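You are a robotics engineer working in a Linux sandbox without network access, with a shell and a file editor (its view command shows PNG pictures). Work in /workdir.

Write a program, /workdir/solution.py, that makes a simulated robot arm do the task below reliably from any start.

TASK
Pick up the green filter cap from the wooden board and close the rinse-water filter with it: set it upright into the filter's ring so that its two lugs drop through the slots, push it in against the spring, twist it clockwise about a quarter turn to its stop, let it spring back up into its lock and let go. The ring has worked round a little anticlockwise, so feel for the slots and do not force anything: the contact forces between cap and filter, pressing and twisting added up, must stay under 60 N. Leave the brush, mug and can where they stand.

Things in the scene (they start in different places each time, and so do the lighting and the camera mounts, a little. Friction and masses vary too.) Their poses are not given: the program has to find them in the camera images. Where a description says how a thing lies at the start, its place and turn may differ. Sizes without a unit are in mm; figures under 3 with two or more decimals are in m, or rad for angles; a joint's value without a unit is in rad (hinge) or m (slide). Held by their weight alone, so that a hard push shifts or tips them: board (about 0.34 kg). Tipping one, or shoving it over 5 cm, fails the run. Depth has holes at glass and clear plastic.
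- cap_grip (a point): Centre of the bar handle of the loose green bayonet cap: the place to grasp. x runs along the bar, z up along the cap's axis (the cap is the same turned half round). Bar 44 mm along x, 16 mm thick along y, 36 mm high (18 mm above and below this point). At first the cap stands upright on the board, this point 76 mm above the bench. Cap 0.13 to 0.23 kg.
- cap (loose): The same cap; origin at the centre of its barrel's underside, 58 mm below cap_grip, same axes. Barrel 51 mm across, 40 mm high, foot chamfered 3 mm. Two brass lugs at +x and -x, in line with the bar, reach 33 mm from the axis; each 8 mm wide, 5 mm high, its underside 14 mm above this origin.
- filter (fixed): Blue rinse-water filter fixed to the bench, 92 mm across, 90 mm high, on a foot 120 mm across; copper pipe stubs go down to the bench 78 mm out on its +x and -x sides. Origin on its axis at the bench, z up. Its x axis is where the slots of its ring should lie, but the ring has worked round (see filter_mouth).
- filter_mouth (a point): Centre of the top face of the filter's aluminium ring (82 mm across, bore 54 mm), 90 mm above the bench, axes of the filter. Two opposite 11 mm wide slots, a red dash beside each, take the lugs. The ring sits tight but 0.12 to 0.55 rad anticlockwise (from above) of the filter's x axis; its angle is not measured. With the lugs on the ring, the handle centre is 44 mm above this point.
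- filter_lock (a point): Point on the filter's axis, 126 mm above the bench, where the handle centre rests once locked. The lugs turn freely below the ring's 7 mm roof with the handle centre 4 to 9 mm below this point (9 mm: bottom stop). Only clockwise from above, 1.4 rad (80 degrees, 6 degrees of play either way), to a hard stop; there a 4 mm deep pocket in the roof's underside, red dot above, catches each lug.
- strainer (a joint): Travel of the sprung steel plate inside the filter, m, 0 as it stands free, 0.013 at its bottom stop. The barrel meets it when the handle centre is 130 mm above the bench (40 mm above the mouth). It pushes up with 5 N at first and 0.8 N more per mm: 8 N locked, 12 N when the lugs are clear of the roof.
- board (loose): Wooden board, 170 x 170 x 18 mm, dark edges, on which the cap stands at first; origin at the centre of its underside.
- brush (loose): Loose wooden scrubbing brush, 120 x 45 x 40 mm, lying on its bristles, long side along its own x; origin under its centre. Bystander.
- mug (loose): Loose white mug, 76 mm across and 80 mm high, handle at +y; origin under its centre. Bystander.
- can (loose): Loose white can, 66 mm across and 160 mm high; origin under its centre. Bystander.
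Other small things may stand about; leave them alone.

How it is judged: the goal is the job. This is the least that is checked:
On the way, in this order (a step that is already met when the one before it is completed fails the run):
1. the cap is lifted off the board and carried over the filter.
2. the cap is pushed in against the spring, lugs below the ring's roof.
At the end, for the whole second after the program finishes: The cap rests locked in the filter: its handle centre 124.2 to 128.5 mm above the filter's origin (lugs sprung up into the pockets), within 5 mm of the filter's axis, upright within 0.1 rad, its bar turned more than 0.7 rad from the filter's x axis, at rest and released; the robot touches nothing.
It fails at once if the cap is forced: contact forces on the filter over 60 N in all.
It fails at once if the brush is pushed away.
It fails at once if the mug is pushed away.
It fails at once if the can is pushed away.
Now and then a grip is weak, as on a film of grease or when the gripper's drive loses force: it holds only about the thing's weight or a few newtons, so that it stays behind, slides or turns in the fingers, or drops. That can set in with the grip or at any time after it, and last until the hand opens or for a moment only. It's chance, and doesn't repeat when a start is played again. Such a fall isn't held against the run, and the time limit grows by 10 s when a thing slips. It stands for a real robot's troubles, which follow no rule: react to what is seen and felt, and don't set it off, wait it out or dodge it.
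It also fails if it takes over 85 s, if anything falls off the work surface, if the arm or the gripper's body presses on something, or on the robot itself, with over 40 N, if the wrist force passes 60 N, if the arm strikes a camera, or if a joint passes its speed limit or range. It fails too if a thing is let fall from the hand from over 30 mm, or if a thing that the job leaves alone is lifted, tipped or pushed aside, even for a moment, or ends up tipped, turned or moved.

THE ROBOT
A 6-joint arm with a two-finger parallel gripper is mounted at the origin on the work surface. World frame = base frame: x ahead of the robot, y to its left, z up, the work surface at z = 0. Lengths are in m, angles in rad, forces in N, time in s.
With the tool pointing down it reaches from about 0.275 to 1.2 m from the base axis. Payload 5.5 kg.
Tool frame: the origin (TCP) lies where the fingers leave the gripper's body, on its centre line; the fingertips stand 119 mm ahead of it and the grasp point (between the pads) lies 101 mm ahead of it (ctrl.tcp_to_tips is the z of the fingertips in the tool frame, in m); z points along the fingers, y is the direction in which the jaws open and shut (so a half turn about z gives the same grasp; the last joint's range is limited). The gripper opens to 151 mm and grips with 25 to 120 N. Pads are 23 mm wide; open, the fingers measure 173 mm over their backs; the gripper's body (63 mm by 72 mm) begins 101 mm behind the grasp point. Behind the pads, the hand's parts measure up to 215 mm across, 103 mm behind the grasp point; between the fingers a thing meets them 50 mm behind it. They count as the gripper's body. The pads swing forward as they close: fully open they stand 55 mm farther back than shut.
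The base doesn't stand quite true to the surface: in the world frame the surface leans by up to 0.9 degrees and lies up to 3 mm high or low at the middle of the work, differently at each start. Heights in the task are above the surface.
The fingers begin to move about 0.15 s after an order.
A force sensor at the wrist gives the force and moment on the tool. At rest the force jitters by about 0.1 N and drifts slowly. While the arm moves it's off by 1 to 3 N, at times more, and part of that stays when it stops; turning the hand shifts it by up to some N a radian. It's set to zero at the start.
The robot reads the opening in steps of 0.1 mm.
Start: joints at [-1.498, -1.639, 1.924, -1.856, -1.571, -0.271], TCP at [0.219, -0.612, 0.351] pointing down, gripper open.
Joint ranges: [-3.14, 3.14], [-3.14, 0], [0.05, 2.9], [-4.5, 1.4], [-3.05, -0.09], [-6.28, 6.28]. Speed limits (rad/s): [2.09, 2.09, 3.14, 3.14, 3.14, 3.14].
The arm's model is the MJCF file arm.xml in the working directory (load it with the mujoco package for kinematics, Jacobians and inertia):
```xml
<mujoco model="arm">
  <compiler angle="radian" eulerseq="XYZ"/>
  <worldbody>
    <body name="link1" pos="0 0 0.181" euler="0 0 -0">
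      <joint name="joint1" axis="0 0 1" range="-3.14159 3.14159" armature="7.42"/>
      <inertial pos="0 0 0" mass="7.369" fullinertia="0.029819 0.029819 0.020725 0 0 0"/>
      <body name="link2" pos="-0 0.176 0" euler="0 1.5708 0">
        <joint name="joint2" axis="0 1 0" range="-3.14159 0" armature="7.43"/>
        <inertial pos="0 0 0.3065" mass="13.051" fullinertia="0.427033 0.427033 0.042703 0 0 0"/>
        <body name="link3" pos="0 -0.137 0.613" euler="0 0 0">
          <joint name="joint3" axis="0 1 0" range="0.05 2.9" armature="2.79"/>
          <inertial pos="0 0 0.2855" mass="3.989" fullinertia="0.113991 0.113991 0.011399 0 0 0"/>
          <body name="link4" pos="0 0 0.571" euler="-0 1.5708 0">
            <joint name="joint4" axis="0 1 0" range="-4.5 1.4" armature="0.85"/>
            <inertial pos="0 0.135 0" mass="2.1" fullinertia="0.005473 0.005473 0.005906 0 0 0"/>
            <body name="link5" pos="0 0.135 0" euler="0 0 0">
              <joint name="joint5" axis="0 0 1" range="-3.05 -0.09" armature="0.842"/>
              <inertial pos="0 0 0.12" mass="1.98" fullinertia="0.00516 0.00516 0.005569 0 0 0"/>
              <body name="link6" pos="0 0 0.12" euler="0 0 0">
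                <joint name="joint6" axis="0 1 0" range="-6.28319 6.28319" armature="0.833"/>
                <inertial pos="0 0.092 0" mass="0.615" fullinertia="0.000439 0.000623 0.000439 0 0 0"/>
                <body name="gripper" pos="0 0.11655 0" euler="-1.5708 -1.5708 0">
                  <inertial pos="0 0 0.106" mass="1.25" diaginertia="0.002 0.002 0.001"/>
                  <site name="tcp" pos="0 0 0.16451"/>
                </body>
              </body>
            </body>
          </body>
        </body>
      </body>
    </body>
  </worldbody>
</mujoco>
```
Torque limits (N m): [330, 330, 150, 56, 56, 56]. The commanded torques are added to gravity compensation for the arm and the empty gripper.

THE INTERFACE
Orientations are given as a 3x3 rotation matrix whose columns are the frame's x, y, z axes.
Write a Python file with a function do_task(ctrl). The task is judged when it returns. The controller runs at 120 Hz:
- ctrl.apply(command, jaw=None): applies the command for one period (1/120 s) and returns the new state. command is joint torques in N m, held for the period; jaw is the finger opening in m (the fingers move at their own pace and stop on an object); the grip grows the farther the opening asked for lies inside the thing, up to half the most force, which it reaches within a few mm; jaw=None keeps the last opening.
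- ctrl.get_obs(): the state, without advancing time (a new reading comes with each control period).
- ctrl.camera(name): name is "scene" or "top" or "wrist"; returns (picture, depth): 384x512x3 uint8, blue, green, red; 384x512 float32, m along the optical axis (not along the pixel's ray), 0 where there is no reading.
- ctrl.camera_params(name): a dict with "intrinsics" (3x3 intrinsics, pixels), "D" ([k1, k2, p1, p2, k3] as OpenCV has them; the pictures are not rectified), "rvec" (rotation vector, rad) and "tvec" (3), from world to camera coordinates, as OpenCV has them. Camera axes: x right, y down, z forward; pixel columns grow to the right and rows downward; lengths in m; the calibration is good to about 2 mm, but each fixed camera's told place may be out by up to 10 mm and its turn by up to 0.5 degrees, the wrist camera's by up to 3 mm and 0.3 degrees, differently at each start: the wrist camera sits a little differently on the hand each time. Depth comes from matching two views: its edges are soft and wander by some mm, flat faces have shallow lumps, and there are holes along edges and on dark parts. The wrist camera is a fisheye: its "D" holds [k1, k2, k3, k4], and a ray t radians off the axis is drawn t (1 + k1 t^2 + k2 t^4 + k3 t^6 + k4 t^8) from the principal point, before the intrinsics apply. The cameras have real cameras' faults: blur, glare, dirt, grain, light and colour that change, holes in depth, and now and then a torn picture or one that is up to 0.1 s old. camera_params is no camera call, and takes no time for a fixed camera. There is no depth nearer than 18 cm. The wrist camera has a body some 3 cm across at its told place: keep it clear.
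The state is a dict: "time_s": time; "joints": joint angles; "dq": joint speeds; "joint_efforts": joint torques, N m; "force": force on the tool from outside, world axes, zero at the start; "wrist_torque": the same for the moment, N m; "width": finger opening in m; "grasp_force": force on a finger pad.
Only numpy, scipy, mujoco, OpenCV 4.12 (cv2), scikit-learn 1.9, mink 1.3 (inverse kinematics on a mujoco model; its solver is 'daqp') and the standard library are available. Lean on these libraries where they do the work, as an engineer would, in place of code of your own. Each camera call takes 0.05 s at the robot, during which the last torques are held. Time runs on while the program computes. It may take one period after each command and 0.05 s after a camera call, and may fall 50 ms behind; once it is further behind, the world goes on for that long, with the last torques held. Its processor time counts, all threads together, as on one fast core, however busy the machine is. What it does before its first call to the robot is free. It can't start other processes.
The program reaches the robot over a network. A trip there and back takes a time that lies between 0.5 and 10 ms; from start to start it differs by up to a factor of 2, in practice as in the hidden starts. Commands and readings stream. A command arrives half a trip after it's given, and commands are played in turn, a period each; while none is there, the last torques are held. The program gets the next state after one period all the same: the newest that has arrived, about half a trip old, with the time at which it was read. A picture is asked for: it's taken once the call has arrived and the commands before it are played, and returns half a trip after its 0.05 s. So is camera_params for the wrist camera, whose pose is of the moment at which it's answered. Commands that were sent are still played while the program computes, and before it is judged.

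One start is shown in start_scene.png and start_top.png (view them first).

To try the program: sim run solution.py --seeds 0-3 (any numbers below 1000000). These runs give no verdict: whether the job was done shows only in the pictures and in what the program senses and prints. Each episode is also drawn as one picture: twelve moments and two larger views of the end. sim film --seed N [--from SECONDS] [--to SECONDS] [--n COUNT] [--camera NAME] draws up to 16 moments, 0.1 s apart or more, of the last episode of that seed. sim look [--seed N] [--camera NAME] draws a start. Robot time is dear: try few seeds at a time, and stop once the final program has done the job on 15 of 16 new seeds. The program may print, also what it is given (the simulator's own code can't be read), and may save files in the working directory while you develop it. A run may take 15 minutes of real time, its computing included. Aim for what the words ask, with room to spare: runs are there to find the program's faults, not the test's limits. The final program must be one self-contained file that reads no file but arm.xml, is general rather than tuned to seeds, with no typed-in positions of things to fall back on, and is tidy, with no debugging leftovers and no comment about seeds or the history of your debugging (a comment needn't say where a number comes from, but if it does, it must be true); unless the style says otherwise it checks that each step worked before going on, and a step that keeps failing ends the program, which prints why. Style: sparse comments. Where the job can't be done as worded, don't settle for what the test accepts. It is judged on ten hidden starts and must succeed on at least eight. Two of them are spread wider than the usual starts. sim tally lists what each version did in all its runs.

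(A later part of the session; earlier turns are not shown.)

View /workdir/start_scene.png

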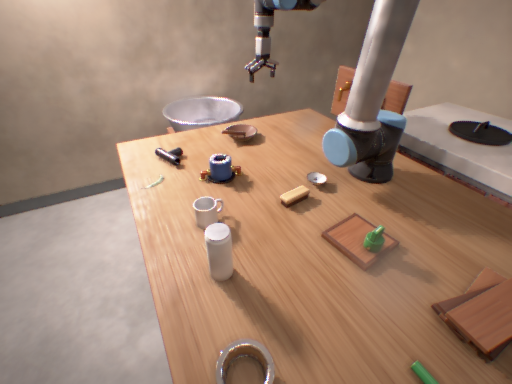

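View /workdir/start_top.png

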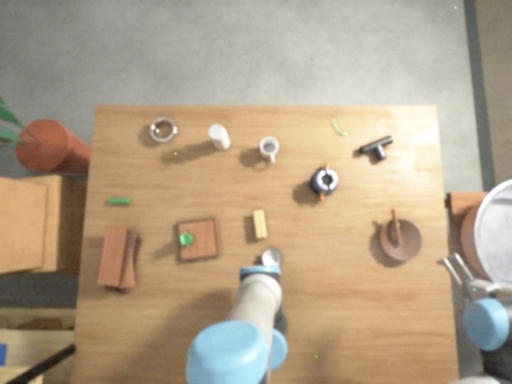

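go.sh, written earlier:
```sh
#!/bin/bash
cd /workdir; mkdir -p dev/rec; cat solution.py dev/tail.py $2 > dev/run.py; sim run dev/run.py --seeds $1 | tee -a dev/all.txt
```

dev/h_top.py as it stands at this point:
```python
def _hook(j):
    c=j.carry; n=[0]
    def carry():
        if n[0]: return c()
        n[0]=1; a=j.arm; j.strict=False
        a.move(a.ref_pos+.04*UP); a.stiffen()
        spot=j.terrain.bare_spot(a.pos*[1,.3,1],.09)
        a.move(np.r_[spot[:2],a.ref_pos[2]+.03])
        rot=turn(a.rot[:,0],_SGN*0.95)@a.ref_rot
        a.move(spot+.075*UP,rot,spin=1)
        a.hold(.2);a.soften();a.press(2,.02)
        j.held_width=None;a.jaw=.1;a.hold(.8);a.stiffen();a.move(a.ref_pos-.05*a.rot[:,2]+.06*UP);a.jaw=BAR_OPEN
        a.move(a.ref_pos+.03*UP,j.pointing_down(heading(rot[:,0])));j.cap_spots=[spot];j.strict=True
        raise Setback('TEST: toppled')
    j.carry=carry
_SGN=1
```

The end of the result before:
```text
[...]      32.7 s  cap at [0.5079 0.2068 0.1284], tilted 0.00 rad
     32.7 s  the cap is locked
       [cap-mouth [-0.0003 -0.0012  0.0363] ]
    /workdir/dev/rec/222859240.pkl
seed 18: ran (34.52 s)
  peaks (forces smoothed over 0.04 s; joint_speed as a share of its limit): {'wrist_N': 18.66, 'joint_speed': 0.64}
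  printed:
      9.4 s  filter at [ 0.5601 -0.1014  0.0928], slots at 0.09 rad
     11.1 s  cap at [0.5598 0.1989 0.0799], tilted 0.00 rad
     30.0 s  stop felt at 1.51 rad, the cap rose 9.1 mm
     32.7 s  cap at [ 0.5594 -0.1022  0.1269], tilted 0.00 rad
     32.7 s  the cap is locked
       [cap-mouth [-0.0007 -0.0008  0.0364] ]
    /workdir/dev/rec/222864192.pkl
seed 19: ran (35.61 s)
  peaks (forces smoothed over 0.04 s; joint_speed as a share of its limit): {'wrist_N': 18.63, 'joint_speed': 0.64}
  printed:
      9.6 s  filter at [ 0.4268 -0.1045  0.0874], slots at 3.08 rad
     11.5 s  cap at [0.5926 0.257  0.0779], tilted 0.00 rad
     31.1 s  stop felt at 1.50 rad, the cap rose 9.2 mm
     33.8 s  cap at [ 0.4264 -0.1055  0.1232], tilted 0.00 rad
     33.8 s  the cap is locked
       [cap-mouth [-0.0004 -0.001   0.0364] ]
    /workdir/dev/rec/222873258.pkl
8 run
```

```bash
cd /workdir; cat > dev/h_drop.py <<'E'
def _hook(j):
    a=j.arm; rd=a.read; st=dict(t=None); r=j.ctrl; ap=r.apply
    def apply(tau,jaw=None):
        if st['t'] is None and j.held_width is not None and j.origin is not None and np.linalg.norm((a.pos-j.origin)[:2])>.004: st['t']=a.time
        if st['t'] is not None and a.time<st['t']+.12: jaw=.017
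        return ap(tau,jaw)
    r.apply=apply
    def read(o):
        o=dict(o)
        if st['t'] is not None and a.time<st['t']+.32: o['grasp_force']=60.;o['width']=.0139
        rd(o)
    a.read=read
E
sed -e 's/rot=turn(a.rot\[:,0\],_SGN\*0.95)@a.ref_rot/rad=spot*[1,1,0]\/np.hypot(*spot[:2]); a.move(a.ref_pos,j.pointing_down(j.nearest_yaw(heading(rad)+1.57))); rot=turn(np.cross(rad,UP),0.95)@a.ref_rot; print(spot)/' -e 's/a.pos\*\[1,.3,1\],.09/np.array([.66,-.1,0]),.09/' dev/h_top.py > dev/h_top2.py
cat >> dev/h_top2.py <<'E'
_fits=Terrain.fits; _n=[0]
def _f(s,p,r):
    _n[0]+=1
    return _n[0]>1 and _fits(s,p,r)
Terrain.fits=_f
E
dev/go.sh 13 dev/h_drop.py;  sed -i 's/rot=turn(np.cross(rad,UP),0.95)/rot=turn(np.cross(rad,UP),-0.95)/' dev/h_top2.py; dev/go.sh 15 dev/h_top2.py
```

```text
seed 13: ran (57.54 s, 0.05 s of it while the program computed)
  peaks (forces smoothed over 0.04 s; joint_speed as a share of its limit): {'wrist_N': 17.71, 'joint_speed': 0.64}
  printed:
      9.3 s  filter at [ 0.4913 -0.2718  0.0925], slots at 0.08 rad
     11.9 s  cap at [0.5743 0.2917 0.0805], tilted 0.00 rad
     17.0 s  the grip has gone weak or is sliding (29 N)
     21.6 s  cap at [0.5748 0.2904 0.0765], tilted 0.00 rad
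     25.8 s  weak grip (15 N), gripping again
     30.2 s  the cap has left the fingers
     33.1 s  cap at [0.594  0.2395 0.0761], tilted 0.00 rad
     53.0 s  stop felt at 1.51 rad, the cap rose 9.1 mm
     55.8 s  cap at [ 0.4919 -0.2724  0.125 ], tilted 0.00 rad
     55.8 s  the cap is locked
       [cap-mouth [ 0.0006 -0.0007  0.0366] ]
    /workdir/dev/rec/223021091.pkl
seed 13 drawn, picture: /workdir/pics/film_30_13.png
1 run
seed 15: ran (75.84 s, 0.11 s of it while the program computed)
  peaks (forces smoothed over 0.04 s; joint_speed as a share of its limit): {'wrist_N': 18.48, 'joint_speed': 0.66}
  printed:
      9.0 s  filter at [0.4507 0.1551 0.0893], slots at 0.08 rad
     11.0 s  cap at [ 0.5968 -0.2693  0.0712], tilted 0.00 rad
    [ 0.635  -0.085  -0.0027]
     24.2 s  TEST: toppled
     25.4 s  cap at [ 0.6551 -0.0818  0.0209], tilted 1.57 rad
     25.4 s  laying the fallen cap within reach
     35.6 s  cap at [ 0.6799 -0.0883  0.0208], tilted 1.57 rad
     35.6 s  standing the fallen cap up
     51.7 s  cap at [ 0.675  -0.0862  0.0537], tilted 0.00 rad
     71.3 s  stop felt at 1.51 rad, the cap rose 9.1 mm
     74.0 s  cap at [0.4506 0.1536 0.1239], tilted 0.00 rad
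     74.0 s  the cap is locked
       [cap-mouth [-0.0001 -0.0015  0.0363] ]
    /workdir/dev/rec/223140020.pkl
seed 15 drawn, picture: /workdir/pics/film_31_15.png
1 run
```

View /workdir/pics/film_31_15.png

```bash
cd /workdir; cat solution.py; python -m pyflakes solution.py 2>&1 | head
```

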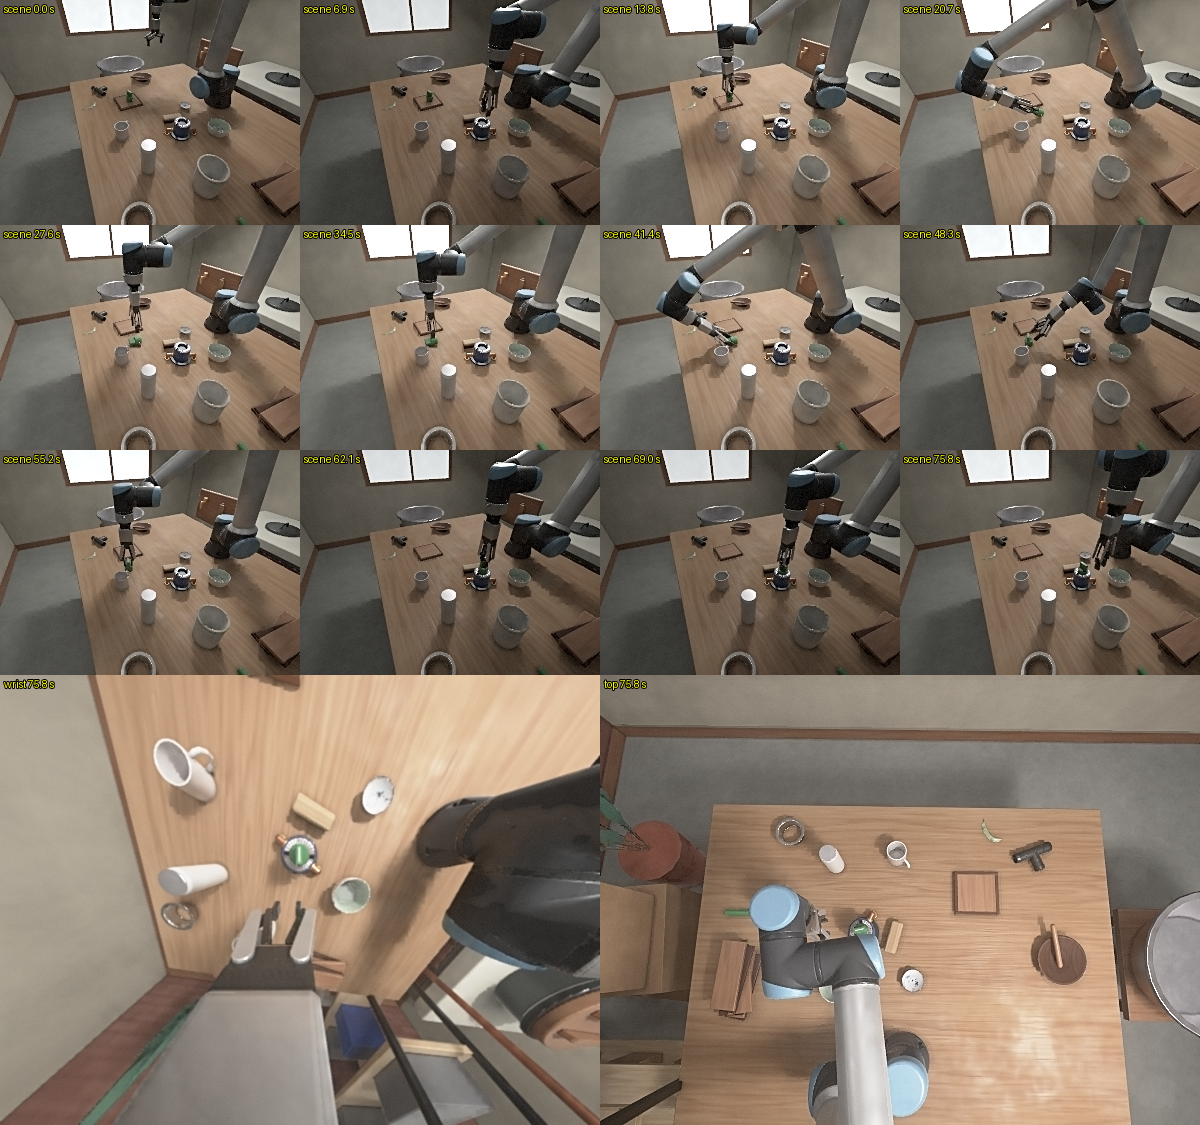

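```text
"""Close the rinse-water filter with its bayonet cap."""
import cv2
import mink
import mujoco
import numpy as np
from scipy import linalg, ndimage, optimize
from scipy.spatial.transform import Rotation

DT = 1 / 120
UP = np.array([0.0, 0.0, 1.0])
TCP_TO_GRASP = 0.101
JOINT_DAMPING = np.array([4.8, 5.0, 2.6, 0.55, 0.55, 0.55])
BANDWIDTH = 14.0
CONTACT_STIFFNESS = np.array([700.0, 700.0, 2000.0, 60.0, 60.0, 15.0])

# Parts of the hand: place in the tool frame, horizontal reach, and depth below that place.
HAND_PARTS = [((0, 0, -0.03), 0.055, 0.02), ((0, 0, -0.10), 0.07, 0.045), ((0, 0, -0.20), 0.06, 0.06),
              ((0.097, 0.022, -0.205), 0.04, 0.035), ((0, 0, -0.38), 0.15, 0.14)]
WRIST_CENTRE = np.array([0, 0, -0.382])
FLIP = np.diag([1.0, -1.0, -1.0])

BARREL_RADIUS, HANDLE_TO_TOP, HANDLE_TO_FOOT = 0.0255, 0.018, 0.058
BAR_OPEN, BAR_SHUT, BARREL_OPEN, BARREL_SHUT = 0.032, 0.004, 0.075, 0.039
# Handle centre above the grasp point when the open fingertips rest on the barrel, and their gap once shut.
TOUCH_TO_HANDLE, TIP_GAP = 0.0012, 0.003
# Heights of the handle centre above the filter's mouth.
ON_RIM, ON_RING, LOCKED, BOTTOM = 0.058, 0.044, 0.036, 0.027
LOCK_TURN, LOCK_PLAY = 1.4, 0.105
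STOP_TORQUE, JAM_TORQUE, BUMP_FORCE, FIRM_GRIP = 0.4, 0.8, 35.0, 48.0
# Cosines of the cap's tilt.
UPRIGHT, FALLEN = 0.99, 0.7
MAX_ROUNDS = 8

HUES = {"green": (42, 92), "blue": (100, 134)}
SURVEY_HEIGHT, VIEW_HEIGHT = 0.28, 0.16
PATCH_STEP, PATCH_HALF = 0.0005, 130
CELL, MAP_CORNER, MAP_SHAPE = 0.01, np.array([-0.2, -1.0]), (150, 200)


class Setback(Exception):
    """A step did not work; the job can be taken up again from a fresh look."""


class Misplaced(Setback):
    """The filter is not where it was measured to be."""


def wrap(angle, period=2 * np.pi):
    return (angle + period / 2) % period - period / 2


def turn(axis, angle):
    return Rotation.from_rotvec(np.asarray(axis) * angle).as_matrix()


def heading(vector):
    return np.arctan2(vector[1], vector[0])


def ease(u):
    return u ** 3 * (10 - 15 * u + 6 * u * u)


class Arm:
    """Torque control of the grasp point: stiff in free space, compliant in contact."""

    def __init__(self, ctrl):
        self.model = mujoco.MjModel.from_xml_path("arm.xml")
        self.model.opt.gravity[:] = 0
        self.model.site_pos[0, 2] += TCP_TO_GRASP
        self.data = mujoco.MjData(self.model)
        self.config = mink.Configuration(self.model)
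        self.task = mink.FrameTask("tcp", "site", 10.0, 1.0)
        self.limits = [mink.ConfigurationLimit(self.model),
                       mink.VelocityLimit(self.model, {f"joint{i + 1}": v for i, v in
                                                       enumerate([1.7, 1.7, 2.6, 2.6, 2.6, 2.7])})]
        self.ctrl = ctrl
        self.jaw = None
        self.watch = None
        self.compliant = False
        self.bias = np.zeros(6)
        self.calm = np.zeros(6)
        self.recent = [np.zeros(6)] * 3
        self.filtered = np.zeros(6)
        self.zero = np.zeros(6)
        self.read(ctrl.get_obs())
        self.rebase()

    def read(self, obs):
        self.obs = obs
        self.data.qpos[:] = obs["joints"]
        mujoco.mj_kinematics(self.model, self.data)
        self.pos = self.data.site_xpos[0].copy()
        self.rot = self.data.site_xmat[0].reshape(3, 3).copy()
        self.filtered += 0.25 * (np.r_[obs["force"], obs["wrist_torque"]] - self.filtered)

    @property
    def time(self):
        return self.obs["time_s"]

    @property
    def wrench(self):
        return self.filtered - self.zero

    def rebase(self):
        self.config.update(self.obs["joints"])
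        self.ref_pos, self.ref_rot, self.ref_speed = self.pos, self.rot, np.zeros(6)
        self.previous = self.pos, self.rot

    def step(self, pos, rot, smooth=False):
        model, data = self.model, self.data
        error = self.config.q - self.obs["joints"]
        self.previous = self.ref_pos, self.ref_rot
        self.ref_pos, self.ref_rot = pos, rot
        self.task.set_target(mink.SE3.from_rotation_and_translation(mink.SO3.from_matrix(rot), pos))
        speed = mink.solve_ik(self.config, [self.task], DT, "daqp", damping=1e-8, limits=self.limits)
        self.config.integrate_inplace(speed, DT)
        data.qvel[:] = speed
        data.qacc[:] = np.clip((speed - self.ref_speed) / DT, -10, 10) if smooth else 0
        self.ref_speed = speed
        mujoco.mj_inverse(model, data)
        mass = np.zeros((6, 6))
        mujoco.mj_fullM(model, data, mass)
        speed_error = speed - self.obs["dq"]
        if self.compliant:
            jac = np.zeros((6, 6))
            mujoco.mj_jacSite(model, data, jac[:3], jac[3:], 0)
            stiffness = jac.T @ (CONTACT_STIFFNESS[:, None] * jac)
            squares, modes = linalg.eigh(stiffness, mass)
            shapes = mass @ modes
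            feedback = stiffness @ error + shapes @ (1.7 * np.sqrt(squares) * (shapes.T @ speed_error))
        else:
            self.bias += mass @ error * BANDWIDTH ** 3 / 5 * DT
            feedback = mass @ (BANDWIDTH ** 2 * error + 1.6 * BANDWIDTH * speed_error)
        # A shallow notch keeps the feedback from ringing the elastic joints (about 26 Hz).
        self.recent = [feedback] + self.recent[:2]
        feedback = 0.7 * self.recent[0] + 0.3 * self.recent[2]
        self.calm += 0.06 * (self.bias + feedback - self.calm)
        torque = data.qfrc_inverse + JOINT_DAMPING * speed + self.bias + feedback
        self.read(self.ctrl.apply(torque, self.jaw))
        if self.watch:
            self.watch()

    def hold(self, seconds):
        for _ in range(round(seconds / DT)):
            self.step(self.ref_pos, self.ref_rot)

    def pause(self):
        """Leave a noise-free holding torque on while the program looks or computes."""
        self.read(self.ctrl.apply(self.calm, self.jaw))

    def tare(self, seconds=0.3):
        readings = []
        for _ in range(round(seconds / DT)):
            self.hold(DT)
            readings.append(self.filtered.copy())
        self.zero = np.mean(readings[len(readings) // 2:], axis=0)

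    def set_jaw(self, opening, speed=0.03):
        start = self.jaw
        for self.jaw in np.linspace(start, opening, 2 + round(abs(opening - start) / speed / DT)):
            self.hold(DT)
        self.hold(0.25)

    def soften(self):
        if not self.compliant:
            self.bias, self.compliant = self.calm.copy(), True

    def stiffen(self):
        if self.compliant:
            self.compliant = False
            self.rebase()

    def move(self, pos, rot=None, via=(), speed=0.5, spin=2.0, accel=1.2):
        """Go to a pose in one smooth stroke, rounding the corners at the via points."""
        start_rot = self.ref_rot
        rot = start_rot if rot is None else rot
        swing = Rotation.from_matrix(rot @ start_rot.T).as_rotvec()
        corners = np.array([self.ref_pos, *via, pos])
        along = np.r_[0, np.cumsum(np.linalg.norm(np.diff(corners, axis=0), axis=1) + 1e-9)]
        base_turn = wrap(heading(pos) - heading(self.ref_pos))
        angle = max(np.linalg.norm(swing), abs(swing[2] - base_turn))
        duration = max(1.875 * along[-1] / speed, np.sqrt(5.8 * along[-1] / accel),
                       1.875 * angle / spin, np.sqrt(5.8 * angle / 5), 0.25)
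        progress = ease(np.linspace(0, 1, round(duration / DT) + 1))
        path = np.column_stack([np.interp(progress * along[-1], along, c) for c in corners.T])
        if len(via):
            path = ndimage.gaussian_filter1d(np.pad(path, ((30, 30), (0, 0)), "edge"), 10, axis=0, truncate=3)
            progress = np.pad(progress, 30, "edge")
        for point, u in zip(path, progress):
            self.step(point, turn(swing, u) @ start_rot, smooth=True)

    def brake(self, seconds=0.2):
        shift = self.ref_pos - self.previous[0]
        swing = Rotation.from_matrix(self.ref_rot @ self.previous[1].T).as_rotvec()
        for share in np.linspace(1, 0, round(seconds / DT)):
            self.step(self.ref_pos + share * shift, turn(swing, share) @ self.ref_rot, smooth=True)

    def lean(self, force, speed):
        """The next reference point on the way to pushing down with the given force."""
        wanted = self.pos[2] - force / CONTACT_STIFFNESS[2]
        return self.ref_pos + UP * np.clip(0.1 * (wanted - self.ref_pos[2]), -speed * DT, speed * DT)

    def press(self, force, speed, floor=-np.inf):
        """Move vertically until the force is met and the hand stands still, or it passes floor."""
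        track = []
        while len(track) < 6 / DT and self.pos[2] > floor:
            self.step(self.lean(force, speed), self.ref_rot)
            track.append(self.pos[2])
            pushing = (self.pos[2] - self.ref_pos[2]) * CONTACT_STIFFNESS[2]
            if len(track) > 25 and np.ptp(track[-25:]) < 0.0002 and abs(pushing - force) < 0.6:
                break


def camera_pose(params):
    rot = cv2.Rodrigues(np.asarray(params["rvec"], float))[0].T
    return -rot @ np.ravel(params["tvec"]), rot


class View:
    """A colour and depth picture with its points in the world frame."""
    rays = {}

    def __init__(self, name, params, picture, depth):
        self.params, self.picture, self.depth = params, picture, depth
        self.eye, self.rot = camera_pose(params)
        if name not in self.rays:
            rows, cols = np.indices(depth.shape)
            pixels = np.dstack([cols, rows]).reshape(-1, 1, 2).astype(np.float32)
            undistort = cv2.fisheye.undistortPoints if name == "wrist" else cv2.undistortPoints
            flat = undistort(pixels, params["intrinsics"], params["D"]).reshape(*depth.shape, 2)
            self.rays[name] = np.dstack([flat, np.ones_like(depth)]).astype(np.float32)
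        self.points = cv2.transform(self.rays[name] * depth[..., None], np.c_[self.rot, self.eye])
        self.valid = (depth > 0) & (np.abs(self.rays[name]).max(axis=2) < 3)
        hsv = cv2.cvtColor(cv2.GaussianBlur(picture, (3, 3), 0), cv2.COLOR_BGR2HSV)
        self.saturation = {name: hsv[..., 1] & cv2.inRange(hsv, (low, 0, 20), (high, 255, 255))
                           for name, (low, high) in HUES.items()}

    def near(self, centre, radius):
        offset = self.points[..., :2] - np.float32(centre[:2])
        return self.valid & (offset[..., 0] ** 2 + offset[..., 1] ** 2 < radius ** 2)

    def cap_points(self, centre, radius):
        """Green points near a place; paler ones count when glare or dirt leaves too few."""
        saturation, near = cv2.erode(self.saturation["green"], np.ones((3, 3))), self.near(centre, radius)
        for least in (60, 40, 22):
            points = self.points[near & (saturation > least)].astype(float)
            if len(points):
                points = points[np.linalg.norm(points - np.median(points, axis=0), axis=1) < 0.058]
            if len(points) > 280:
                break
        return points[::len(points) // 400 + 1]

    def patch(self, centre):
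        """Picture and heights resampled on the level plane through centre (columns x, rows y)."""
        side = np.linspace(-PATCH_HALF, PATCH_HALF, 2 * PATCH_HALF + 1) * PATCH_STEP
        x, y = np.meshgrid(side, side)
        grid = np.dstack([x, y, 0 * x]) + centre
        p = self.params
        pixels = cv2.fisheye.projectPoints(grid.reshape(-1, 1, 3), p["rvec"], p["tvec"], p["intrinsics"], p["D"])[0]
        pixels = pixels.reshape(*x.shape, 2).astype(np.float32)
        heights = np.where(self.valid, self.points[..., 2] - centre[2], np.nan).astype(np.float32)
        return (cv2.remap(self.picture, pixels, None, cv2.INTER_CUBIC),
                cv2.remap(heights, pixels, None, cv2.INTER_NEAREST), x, y)


def fit_bench(view):
    """Coefficients of the bench plane z = a x + b y + c."""
    points = view.points[::4, ::4][view.near(view.eye, 0.35)[::4, ::4]].astype(float)
    points = points[np.abs(points[:, 2]) < 0.025]
    if len(points) < 200:
        raise Setback("the bench is not in view")
    rows = np.c_[points[:, :2], np.ones(len(points))]
    plane = np.array([0, 0, np.median(points[:, 2])])
    for band in (0.008, 0.005, 0.003):
        inside = np.abs(rows @ plane - points[:, 2]) < band
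        plane = np.linalg.lstsq(rows[inside], points[inside, 2], rcond=None)[0]
    return plane


def colour_spots(views, colour, low, high):
    """Places within reach where the colour shows between two heights, likeliest first."""
    votes = np.zeros(MAP_SHAPE)
    for view in views:
        mask = (view.saturation[colour] > 45) & view.valid
        points, area = view.points[mask], (view.depth[mask] / view.params["intrinsics"][0, 0]) ** 2
        area *= np.minimum((view.saturation[colour][mask] - 45) / 45, 1)
        reach = np.hypot(points[:, 0], points[:, 1])
        keep = (points[:, 2] > low) & (points[:, 2] < high) & (reach > 0.27) & (reach < 1.1)
        cells, inside = map_cells(points[keep])
        np.add.at(votes, tuple(cells.T), area[keep][inside])
    votes = ndimage.gaussian_filter(votes, 2.5)
    peaks = np.argwhere((votes == ndimage.maximum_filter(votes, 9)) & (votes > max(0.15 * votes.max(), 1e-6)))
    peaks = sorted(peaks, key=lambda cell: -votes[tuple(cell)])
    return [MAP_CORNER + (cell + 0.5) * CELL for cell in peaks[:3]]


def map_cells(points):
    cells = np.floor((points[:, :2] - MAP_CORNER) / CELL).astype(int)
    inside = np.all((cells >= 0) & (cells < MAP_SHAPE), axis=1)
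    return cells[inside], inside


def disc(radius):
    size = 2 * round(radius / CELL) + 1
    return cv2.getStructuringElement(cv2.MORPH_ELLIPSE, (size, size))


def measure_ring(view, guess):
    """Centre of the ring's top face and the direction of its slots."""
    centre = guess
    for radius in (0.075, 0.06, 0.055):
        points = view.points[view.near(centre, radius)]
        points = points[np.abs(points[:, 2] - 0.09) < 0.018]
        if len(points) < 300:
            raise Setback("there is no ring where the filter should be")
        top = points[np.abs(points[:, 2] - np.percentile(points[:, 2], 70)) < 0.004]
        centre = np.r_[top[:, :2].mean(axis=0), np.median(top[:, 2])].astype(float)
    picture, heights, x, y = view.patch(centre)
    radius = np.hypot(x, y)
    grey = cv2.cvtColor(picture, cv2.COLOR_BGR2GRAY).astype(np.float32)
    flush, sunk = np.abs(heights) < 0.004, heights < -0.006
    grey = np.minimum(grey / np.percentile(grey[flush], 60), 1)
    cue = (grey + 0.5 * flush - 0.5 * sunk).astype(np.float32)

    def template(angle):
        slot = np.abs(y * np.cos(angle) - x * np.sin(angle)) < 0.0055
        return cv2.GaussianBlur(((radius > 0.027) & (radius < 0.042) & ~slot).astype(np.float32), (0, 0), 1.5)

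    margin = PATCH_HALF - 90
    best = -1
    for angle in np.arange(0, np.pi, 0.13):
        match = cv2.matchTemplate(cue[::2, ::2], template(angle)[margin:-margin:2, margin:-margin:2],
                                  cv2.TM_CCOEFF_NORMED)
        _, score, _, place = cv2.minMaxLoc(match)
        if score > best:
< truncated lines 337-613 >
...cancel the wrist camera's mounting error, and reveal it."""
        spot, found = self.filter_spots.pop(0), []
        first = self.nearest_yaw(heading(spot) + np.pi / 2)
        back = np.sign(self.arm.obs["joints"][5] - (first - self.yaw))
        for yaw in (first, first + back * (np.pi - 0.03)):
            view = self.view_from_above(spot, yaw)
            spot, slots = measure_ring(view, spot)
            found.append((spot, slots, fit_bench(view)))
            self.terrain.add(view, self.arm.pos, self.arm.rot, self.cap_spots[0])
        centres, angles, planes = (np.array(f) for f in zip(*found))
        mismatch = wrap(angles[1] - angles[0], np.pi)
        if np.linalg.norm(centres[1] - centres[0]) > 0.016 or abs(mismatch) > 0.1:
            raise Setback("the two views of the filter disagree")
        self.mouth, self.slots = centres.mean(axis=0), angles[0] + mismatch / 2
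        self.sight_error = (centres[1] - self.mouth) @ self.arm.rot * [1, 1, 0]
        self.height_known = False
        self.terrain.bench = planes.mean(axis=0)
        self.normal = np.r_[-self.terrain.bench[:2], 1] / np.hypot(1, np.hypot(*self.terrain.bench[:2]))
        self.say(f"filter at {self.mouth.round(4)}, slots at {self.slots:.2f} rad")

    def locate_cap(self):
        for _ in range(4):
            if not self.cap_spots:
                self.survey()
            spot = self.cap_spots.pop(0)
            view = self.view_from_above(spot, self.yaw, max(VIEW_HEIGHT, self.terrain.top(spot, 0.06) + 0.12))
            seen = colour_spots([view], "green", self.terrain.level(spot) + 0.025, 0.2)
            for place in seen + [spot]:
                cap = measure_cap(view, place)
                if cap:
                    centre, rot = cap[0] - self.arm.rot @ self.sight_error, cap[1]
                    self.cap_spots = [centre]
                    if np.linalg.norm(centre[:2] - spot[:2]) > 0.045:
                        break
                    self.say(f"cap at {centre.round(4)}, tilted {np.arccos(min(rot[2, 2], 1)):.2f} rad")
                    return centre, rot
            else:
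                self.cap_spots += [s for s in seen[:1] if np.linalg.norm(s - spot[:2]) > 0.08]
        raise Setback("the cap cannot be found")

    def check_grip(self):
        arm = self.arm
        points = (self.look().cap_points(arm.pos, 0.08) - arm.pos) @ arm.rot - self.sight_error
        points = points[np.linalg.norm(points - [0, 0, 0.03], axis=1) < 0.07]
        if len(points) < 60:
            raise Setback("the cap is not seen in the fingers")
        starts = [(self.grip_pos + [0, 0, slide], FLIP) for slide in (0, 0.012, 0.024)]
        centre, rot, share = fit_cap(points, starts, axes=np.array([[0.0, 1.0, 0.0]]))
        shift, tilt = (centre - self.grip_pos) * [1, 0, 1], np.arcsin(abs(rot[0, 2]))
        if abs(shift[0]) > 0.0025 or abs(shift[2]) > 0.0035 or tilt > 0.06:
            if share > 0.7:
                self.grip_pos, self.grip_rot = self.grip_pos + shift, rot
            raise Setback(f"the cap has moved in the fingers ({1000 * np.linalg.norm(shift):.0f} mm, {tilt:.2f} rad)")

    # Handling

    def close_on(self, shut, opened):
        arm = self.arm
        for _ in range(3):
            arm.set_jaw(shut)
            if arm.obs["width"] < shut + 0.004:
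                break
            if arm.obs["grasp_force"] > FIRM_GRIP:
                self.held_width, self.doubts = arm.obs["width"], 0
                return
            self.say(f"weak grip ({arm.obs['grasp_force']:.0f} N), gripping again")
            arm.set_jaw(opened)
        arm.set_jaw(opened)
        raise Setback("the fingers get no firm hold on the cap")

    def grasp(self, centre, cap_rot):
        """Take the bar; on an upright cap the fingertips first feel for the barrel's top."""
        arm, upright = self.arm, cap_rot[2, 2] > UPRIGHT
        rot = self.pointing_down(self.nearest_yaw(heading(cap_rot[:, 0])))
        if not upright:
            rot = cap_rot @ turn(UP, np.pi * (cap_rot[:, 0] @ rot[:, 0] < 0)) @ FLIP
        self.travel(centre - 0.052 * rot[:, 2], rot)
        arm.move(centre - (0.006 if upright else TIP_GAP) * rot[:, 2], speed=0.15)
        arm.tare()
        arm.soften()
        if upright:
            arm.press(3, 0.01, floor=centre[2] - 0.012)
            error = arm.pos[2] + TOUCH_TO_HANDLE - centre[2]
            if abs(error) > 0.0065:
                raise Setback("the fingertips did not land on the barrel")
            if not self.height_known:
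                self.mouth[2] += error
                self.sight_error[2] += error
                self.height_known = True
            arm.move(arm.pos + TIP_GAP * self.normal)
        self.grip_pos, self.grip_rot = np.array([0, 0, TIP_GAP - TOUCH_TO_HANDLE]), FLIP
        self.close_on(BAR_SHUT, BAR_OPEN)
        self.origin = centre if upright and self.off_axis(centre) > 0.06 else None

    def carry(self):
        arm = self.arm
        arm.move(arm.ref_pos - 0.025 * arm.rot[:, 2], speed=0.08, accel=0.4)
        arm.stiffen()
        self.check_grip()
        pos, rot = self.hand_pose(self.mouth + (ON_RIM + 0.018) * self.normal, self.nearest_yaw(self.slots))
        arm.move(pos, rot, self.terrain.route(arm.ref_pos, pos), speed=0.35, accel=0.8)
        self.check_grip()
        arm.move(pos - 0.014 * self.normal, accel=0.4)
        arm.tare()
        arm.soften()

    def feel(self, pattern, below):
        """Slide and turn under light pressure until the handle sinks below a height."""
        arm = self.arm
        pos, rot = arm.ref_pos, arm.ref_rot
        for dx, dy, angle in pattern:
            arm.step(np.r_[pos[:2] + [dx, dy], arm.lean(5, 0.015)[2]], turn(self.normal, angle) @ rot)
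            if self.handle_height < below:
                arm.move(np.r_[arm.pos[:2], arm.ref_pos[2]], self.pointing_down(self.yaw))
                arm.press(7, 0.015)
                return True
        return False

    def enter(self):
        arm = self.arm
        arm.press(7, 0.015, floor=self.mouth[2] + LOCKED + 0.004)
        if self.handle_height > (ON_RIM + ON_RING) / 2:
            self.say("feeling for the bore")
            u = np.arange(0, 1, DT / 6)
            spiral = 0.011 * u * np.exp(8j * np.pi * u)
            if not self.feel(np.c_[spiral.real, spiral.imag, 0 * u], ON_RIM - 0.006):
                raise Misplaced("the barrel does not go into the bore")
            self.mouth[:2] = self.held_centre[:2]
        if self.handle_height > ON_RING - 0.002:
            self.say("feeling for the slots")
            sweep = np.interp(np.arange(0, 9, DT), [0, 1.2, 4.4, 9], [0, 0.16, -0.3, 0.4])
            if not self.feel(np.c_[0 * sweep, 0 * sweep, sweep], self.handle_height - 0.002):
                raise Misplaced("the lugs do not find the slots")
            self.slots = self.yaw

    def twist(self):
        arm = self.arm
        arm.press(18, 0.01, floor=self.mouth[2] + BOTTOM - 0.005)
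        if abs(self.handle_height - BOTTOM) > 0.0035:
            raise Setback("the cap does not go down to the bottom stop")
        bottom = arm.pos[2]
        arm.move(np.r_[arm.pos[:2], bottom + 0.002 - 12.5 / CONTACT_STIFFNESS[2]])
        free_turn = LOCK_TURN - 0.08 - self.twist_of(self.yaw)
        if free_turn > 0:
            arm.move(arm.ref_pos, self.pointing_down(self.yaw - free_turn), spin=1.0)
        while arm.wrench[5] < STOP_TORQUE:
            arm.step(arm.ref_pos, turn(self.normal, -0.09 * DT) @ arm.ref_rot)
            if self.twist_of(heading(arm.ref_rot[:, 0])) > LOCK_TURN + 0.3:
                raise Setback("no stop was felt")
        stop = self.twist_of(self.yaw)
        arm.move(arm.ref_pos, self.pointing_down(self.yaw + 0.08), spin=0.3)
        arm.press(0, 0.018)
        self.say(f"stop felt at {stop:.2f} rad, the cap rose {1000 * (arm.pos[2] - bottom):.1f} mm")
        if arm.pos[2] - bottom < 0.0065:
            raise Setback("the cap did not spring up into its lock")

    def let_go(self):
        arm = self.arm
        self.held_width = None
        self.cap_spots = [arm.pos + 0.02 * arm.rot[:, 2]]
        arm.set_jaw(BARREL_OPEN if arm.jaw > BAR_OPEN else BAR_OPEN)
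        arm.stiffen()
        arm.move(arm.ref_pos - 0.06 * arm.rot[:, 2])
        arm.jaw = BAR_OPEN
        if arm.rot[2, 2] > -0.95:
            arm.move(np.r_[arm.ref_pos[:2], max(arm.ref_pos[2], VIEW_HEIGHT + 0.04)])
            arm.move(arm.ref_pos, self.pointing_down(self.yaw), spin=1.2)

    def lower(self, pos, rot, gap):
        """Bring the held cap over a pose and feel it down onto what is there."""
        arm = self.arm
        above = pos + gap * UP
        via = []
        if np.linalg.norm((arm.ref_pos - pos)[:2]) > 0.008:
            via = [np.r_[pos[:2], max(above[2], arm.ref_pos[2])]]
        if via or above[2] < arm.ref_pos[2] or np.abs(rot - arm.ref_rot).max() > 0.05:
            arm.move(np.r_[pos[:2], above[2] if via else min(above[2], arm.ref_pos[2])], rot, via, speed=0.3, spin=1.2)
        arm.hold(0.15)
        arm.soften()
        arm.press(6, 0.025, floor=pos[2] - 0.02)
        arm.press(1.5, 0.025, floor=pos[2] - 0.02)

    def put_down(self, into_filter):
        """Stand the cap on the nearest safe place."""
        arm, centre = self.arm, self.held_centre
        if arm.compliant and self.off_axis(centre) < 0.008 and self.handle_height < ON_RING + 0.004:
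            arm.press(0, 0.018)
            return
        arm.stiffen()
        places = [(self.terrain.bare_spot(centre, 0.05) + HANDLE_TO_FOOT * UP, self.yaw)]
        if self.origin is not None:
            places.append((self.origin, self.yaw))
        if into_filter and self.handle_height > ON_RIM - 0.005:
            places.append((self.mouth + ON_RIM * self.normal, self.nearest_yaw(self.slots)))
        elif self.off_axis(centre) < 0.06:
            arm.move(np.r_[arm.ref_pos[:2], max(arm.ref_pos[2], self.mouth[2] + ON_RIM + 0.02)])
        place, yaw = min(places, key=lambda p: np.linalg.norm((p[0] - centre)[:2]))
        self.lower(*self.hand_pose(place, yaw), gap=0.015)

    def stand_up(self, centre, cap_rot):
        """Right a fallen cap with a quarter turn of a leaning hand; if it lies awkwardly, first lay it better."""
        arm, terrain, axis = self.arm, self.terrain, cap_rot[:, 2]
        if axis[2] < -FALLEN:
            raise Setback("the cap lies upside down")
        pos, rot = barrel_grip(centre, axis, np.pi / 4)
        righting = terrain.fits(pos, rot)
        if not righting:
            pos, rot = barrel_grip(centre, axis, 0)
            rot = rot @ turn(UP, np.pi * (np.cos(self.nearest_yaw(heading(rot[:, 0])) - heading(rot[:, 0])) < 0))
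        spot = terrain.bare_spot(centre, 0.07)
        for swing in sorted(np.arange(-5, 6) * 0.5, key=abs):
            level = turn(UP, swing) @ (axis * [1, 1, 0]) / np.hypot(*axis[:2])
            if righting:
                change = Rotation.align_vectors([self.normal, -level], [axis, UP], [np.inf, 1])[0].as_matrix()
                goal = spot + HANDLE_TO_FOOT * UP
            else:
                change = Rotation.align_vectors([level, UP], [axis, UP], [np.inf, 1])[0].as_matrix()
                goal = spot + BARREL_RADIUS * UP + 0.025 * level
            end = goal + change @ (pos - centre), change @ rot
            if terrain.fits(*(end if righting else barrel_grip(goal, level, np.pi / 4))):
                break
        else:
            raise Setback("there is no room to right the fallen cap")
        self.say("standing the fallen cap up" if righting else "laying the fallen cap within reach")
        arm.jaw = BARREL_OPEN
        self.face(pos - 0.08 * rot[:, 2], rot)
        arm.move(pos, speed=0.2)
        arm.tare(0.2)
        arm.soften()
        self.grip_pos = None
        self.close_on(BARREL_SHUT, BARREL_OPEN)
        arm.stiffen()
        height = terrain.top(np.linspace(pos, end[0], 10), 0.06).max() + 0.075
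        arm.move(np.r_[pos[:2], height], speed=0.2)
        arm.move(np.r_[end[0][:2], height], end[1], speed=0.3, spin=1.3)
        self.lower(*end, gap=0.01)
        self.let_go()

    def face(self, pos, rot):
        """Turn about the vertical first, the way that unwinds the last joint, then lean into a pose."""
        arm = self.arm
        change = wrap(heading(rot[:, 0]) - self.yaw)
        if abs(arm.obs["joints"][5] - change) > 4.2:
            change -= np.sign(change) * 2 * np.pi
        if abs(change) > 2.5:
            arm.move(arm.ref_pos, self.pointing_down(self.yaw + change / 2))
        self.travel(np.r_[pos[:2], arm.ref_pos[2]], self.pointing_down(heading(rot[:, 0])))
        arm.move(pos, rot, spin=1.3)

    def recover(self, setback):
        self.say(setback)
        self.strict = False
        gripping = self.arm.jaw in (BAR_SHUT, BARREL_SHUT)
        try:
            self.arm.brake()
            if self.held_width is not None and self.grip_pos is not None:
                self.put_down(into_filter=not isinstance(setback, Misplaced))
            elif self.held_width is not None:
                self.lower(np.r_[self.arm.ref_pos[:2], self.terrain.top(self.arm.pos, 0.03) + 0.04],
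                           self.arm.ref_rot, gap=0.02)
        except Setback as loss:
            self.say(loss)
            self.arm.brake()
        if gripping or self.arm.pos[2] < VIEW_HEIGHT - 0.01:
            self.let_go()
        if isinstance(setback, Misplaced):
            self.filter_spots, self.mouth = [self.mouth], None
        self.strict = True

    def run(self):
        trouble, locks_felt, left_locked = "the cap does not end up locked", 0, False
        for _ in range(MAX_ROUNDS):
            try:
                if self.mouth is None:
                    if not self.filter_spots:
                        self.survey()
                    self.locate_filter()
                centre, rot = self.locate_cap()
                if self.is_locked(centre, rot):
                    return "the cap is locked"
                if left_locked and locks_felt > 1:
                    return "stopping: the cap was twice felt to lock, but does not look locked"
                left_locked = False
                if rot[2, 2] < FALLEN:
                    self.stand_up(centre, rot)
                    continue
                self.grasp(centre, rot)
                if self.off_axis(centre) > 0.008 or self.handle_height > ON_RING - 0.002:
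                    self.carry()
                    self.enter()
                self.twist()
                self.let_go()
                locks_felt, left_locked = locks_felt + 1, True
            except Setback as setback:
                trouble = setback
                self.recover(setback)
                if left_locked:
                    return "stopping: the cap was felt to lock, but that cannot be confirmed by sight"
        return f"giving up: {trouble}"


def do_task(ctrl):
    job = Job(ctrl)
    job.say(job.run())
    job.arm.hold(0.3)
    job.arm.pause()
```

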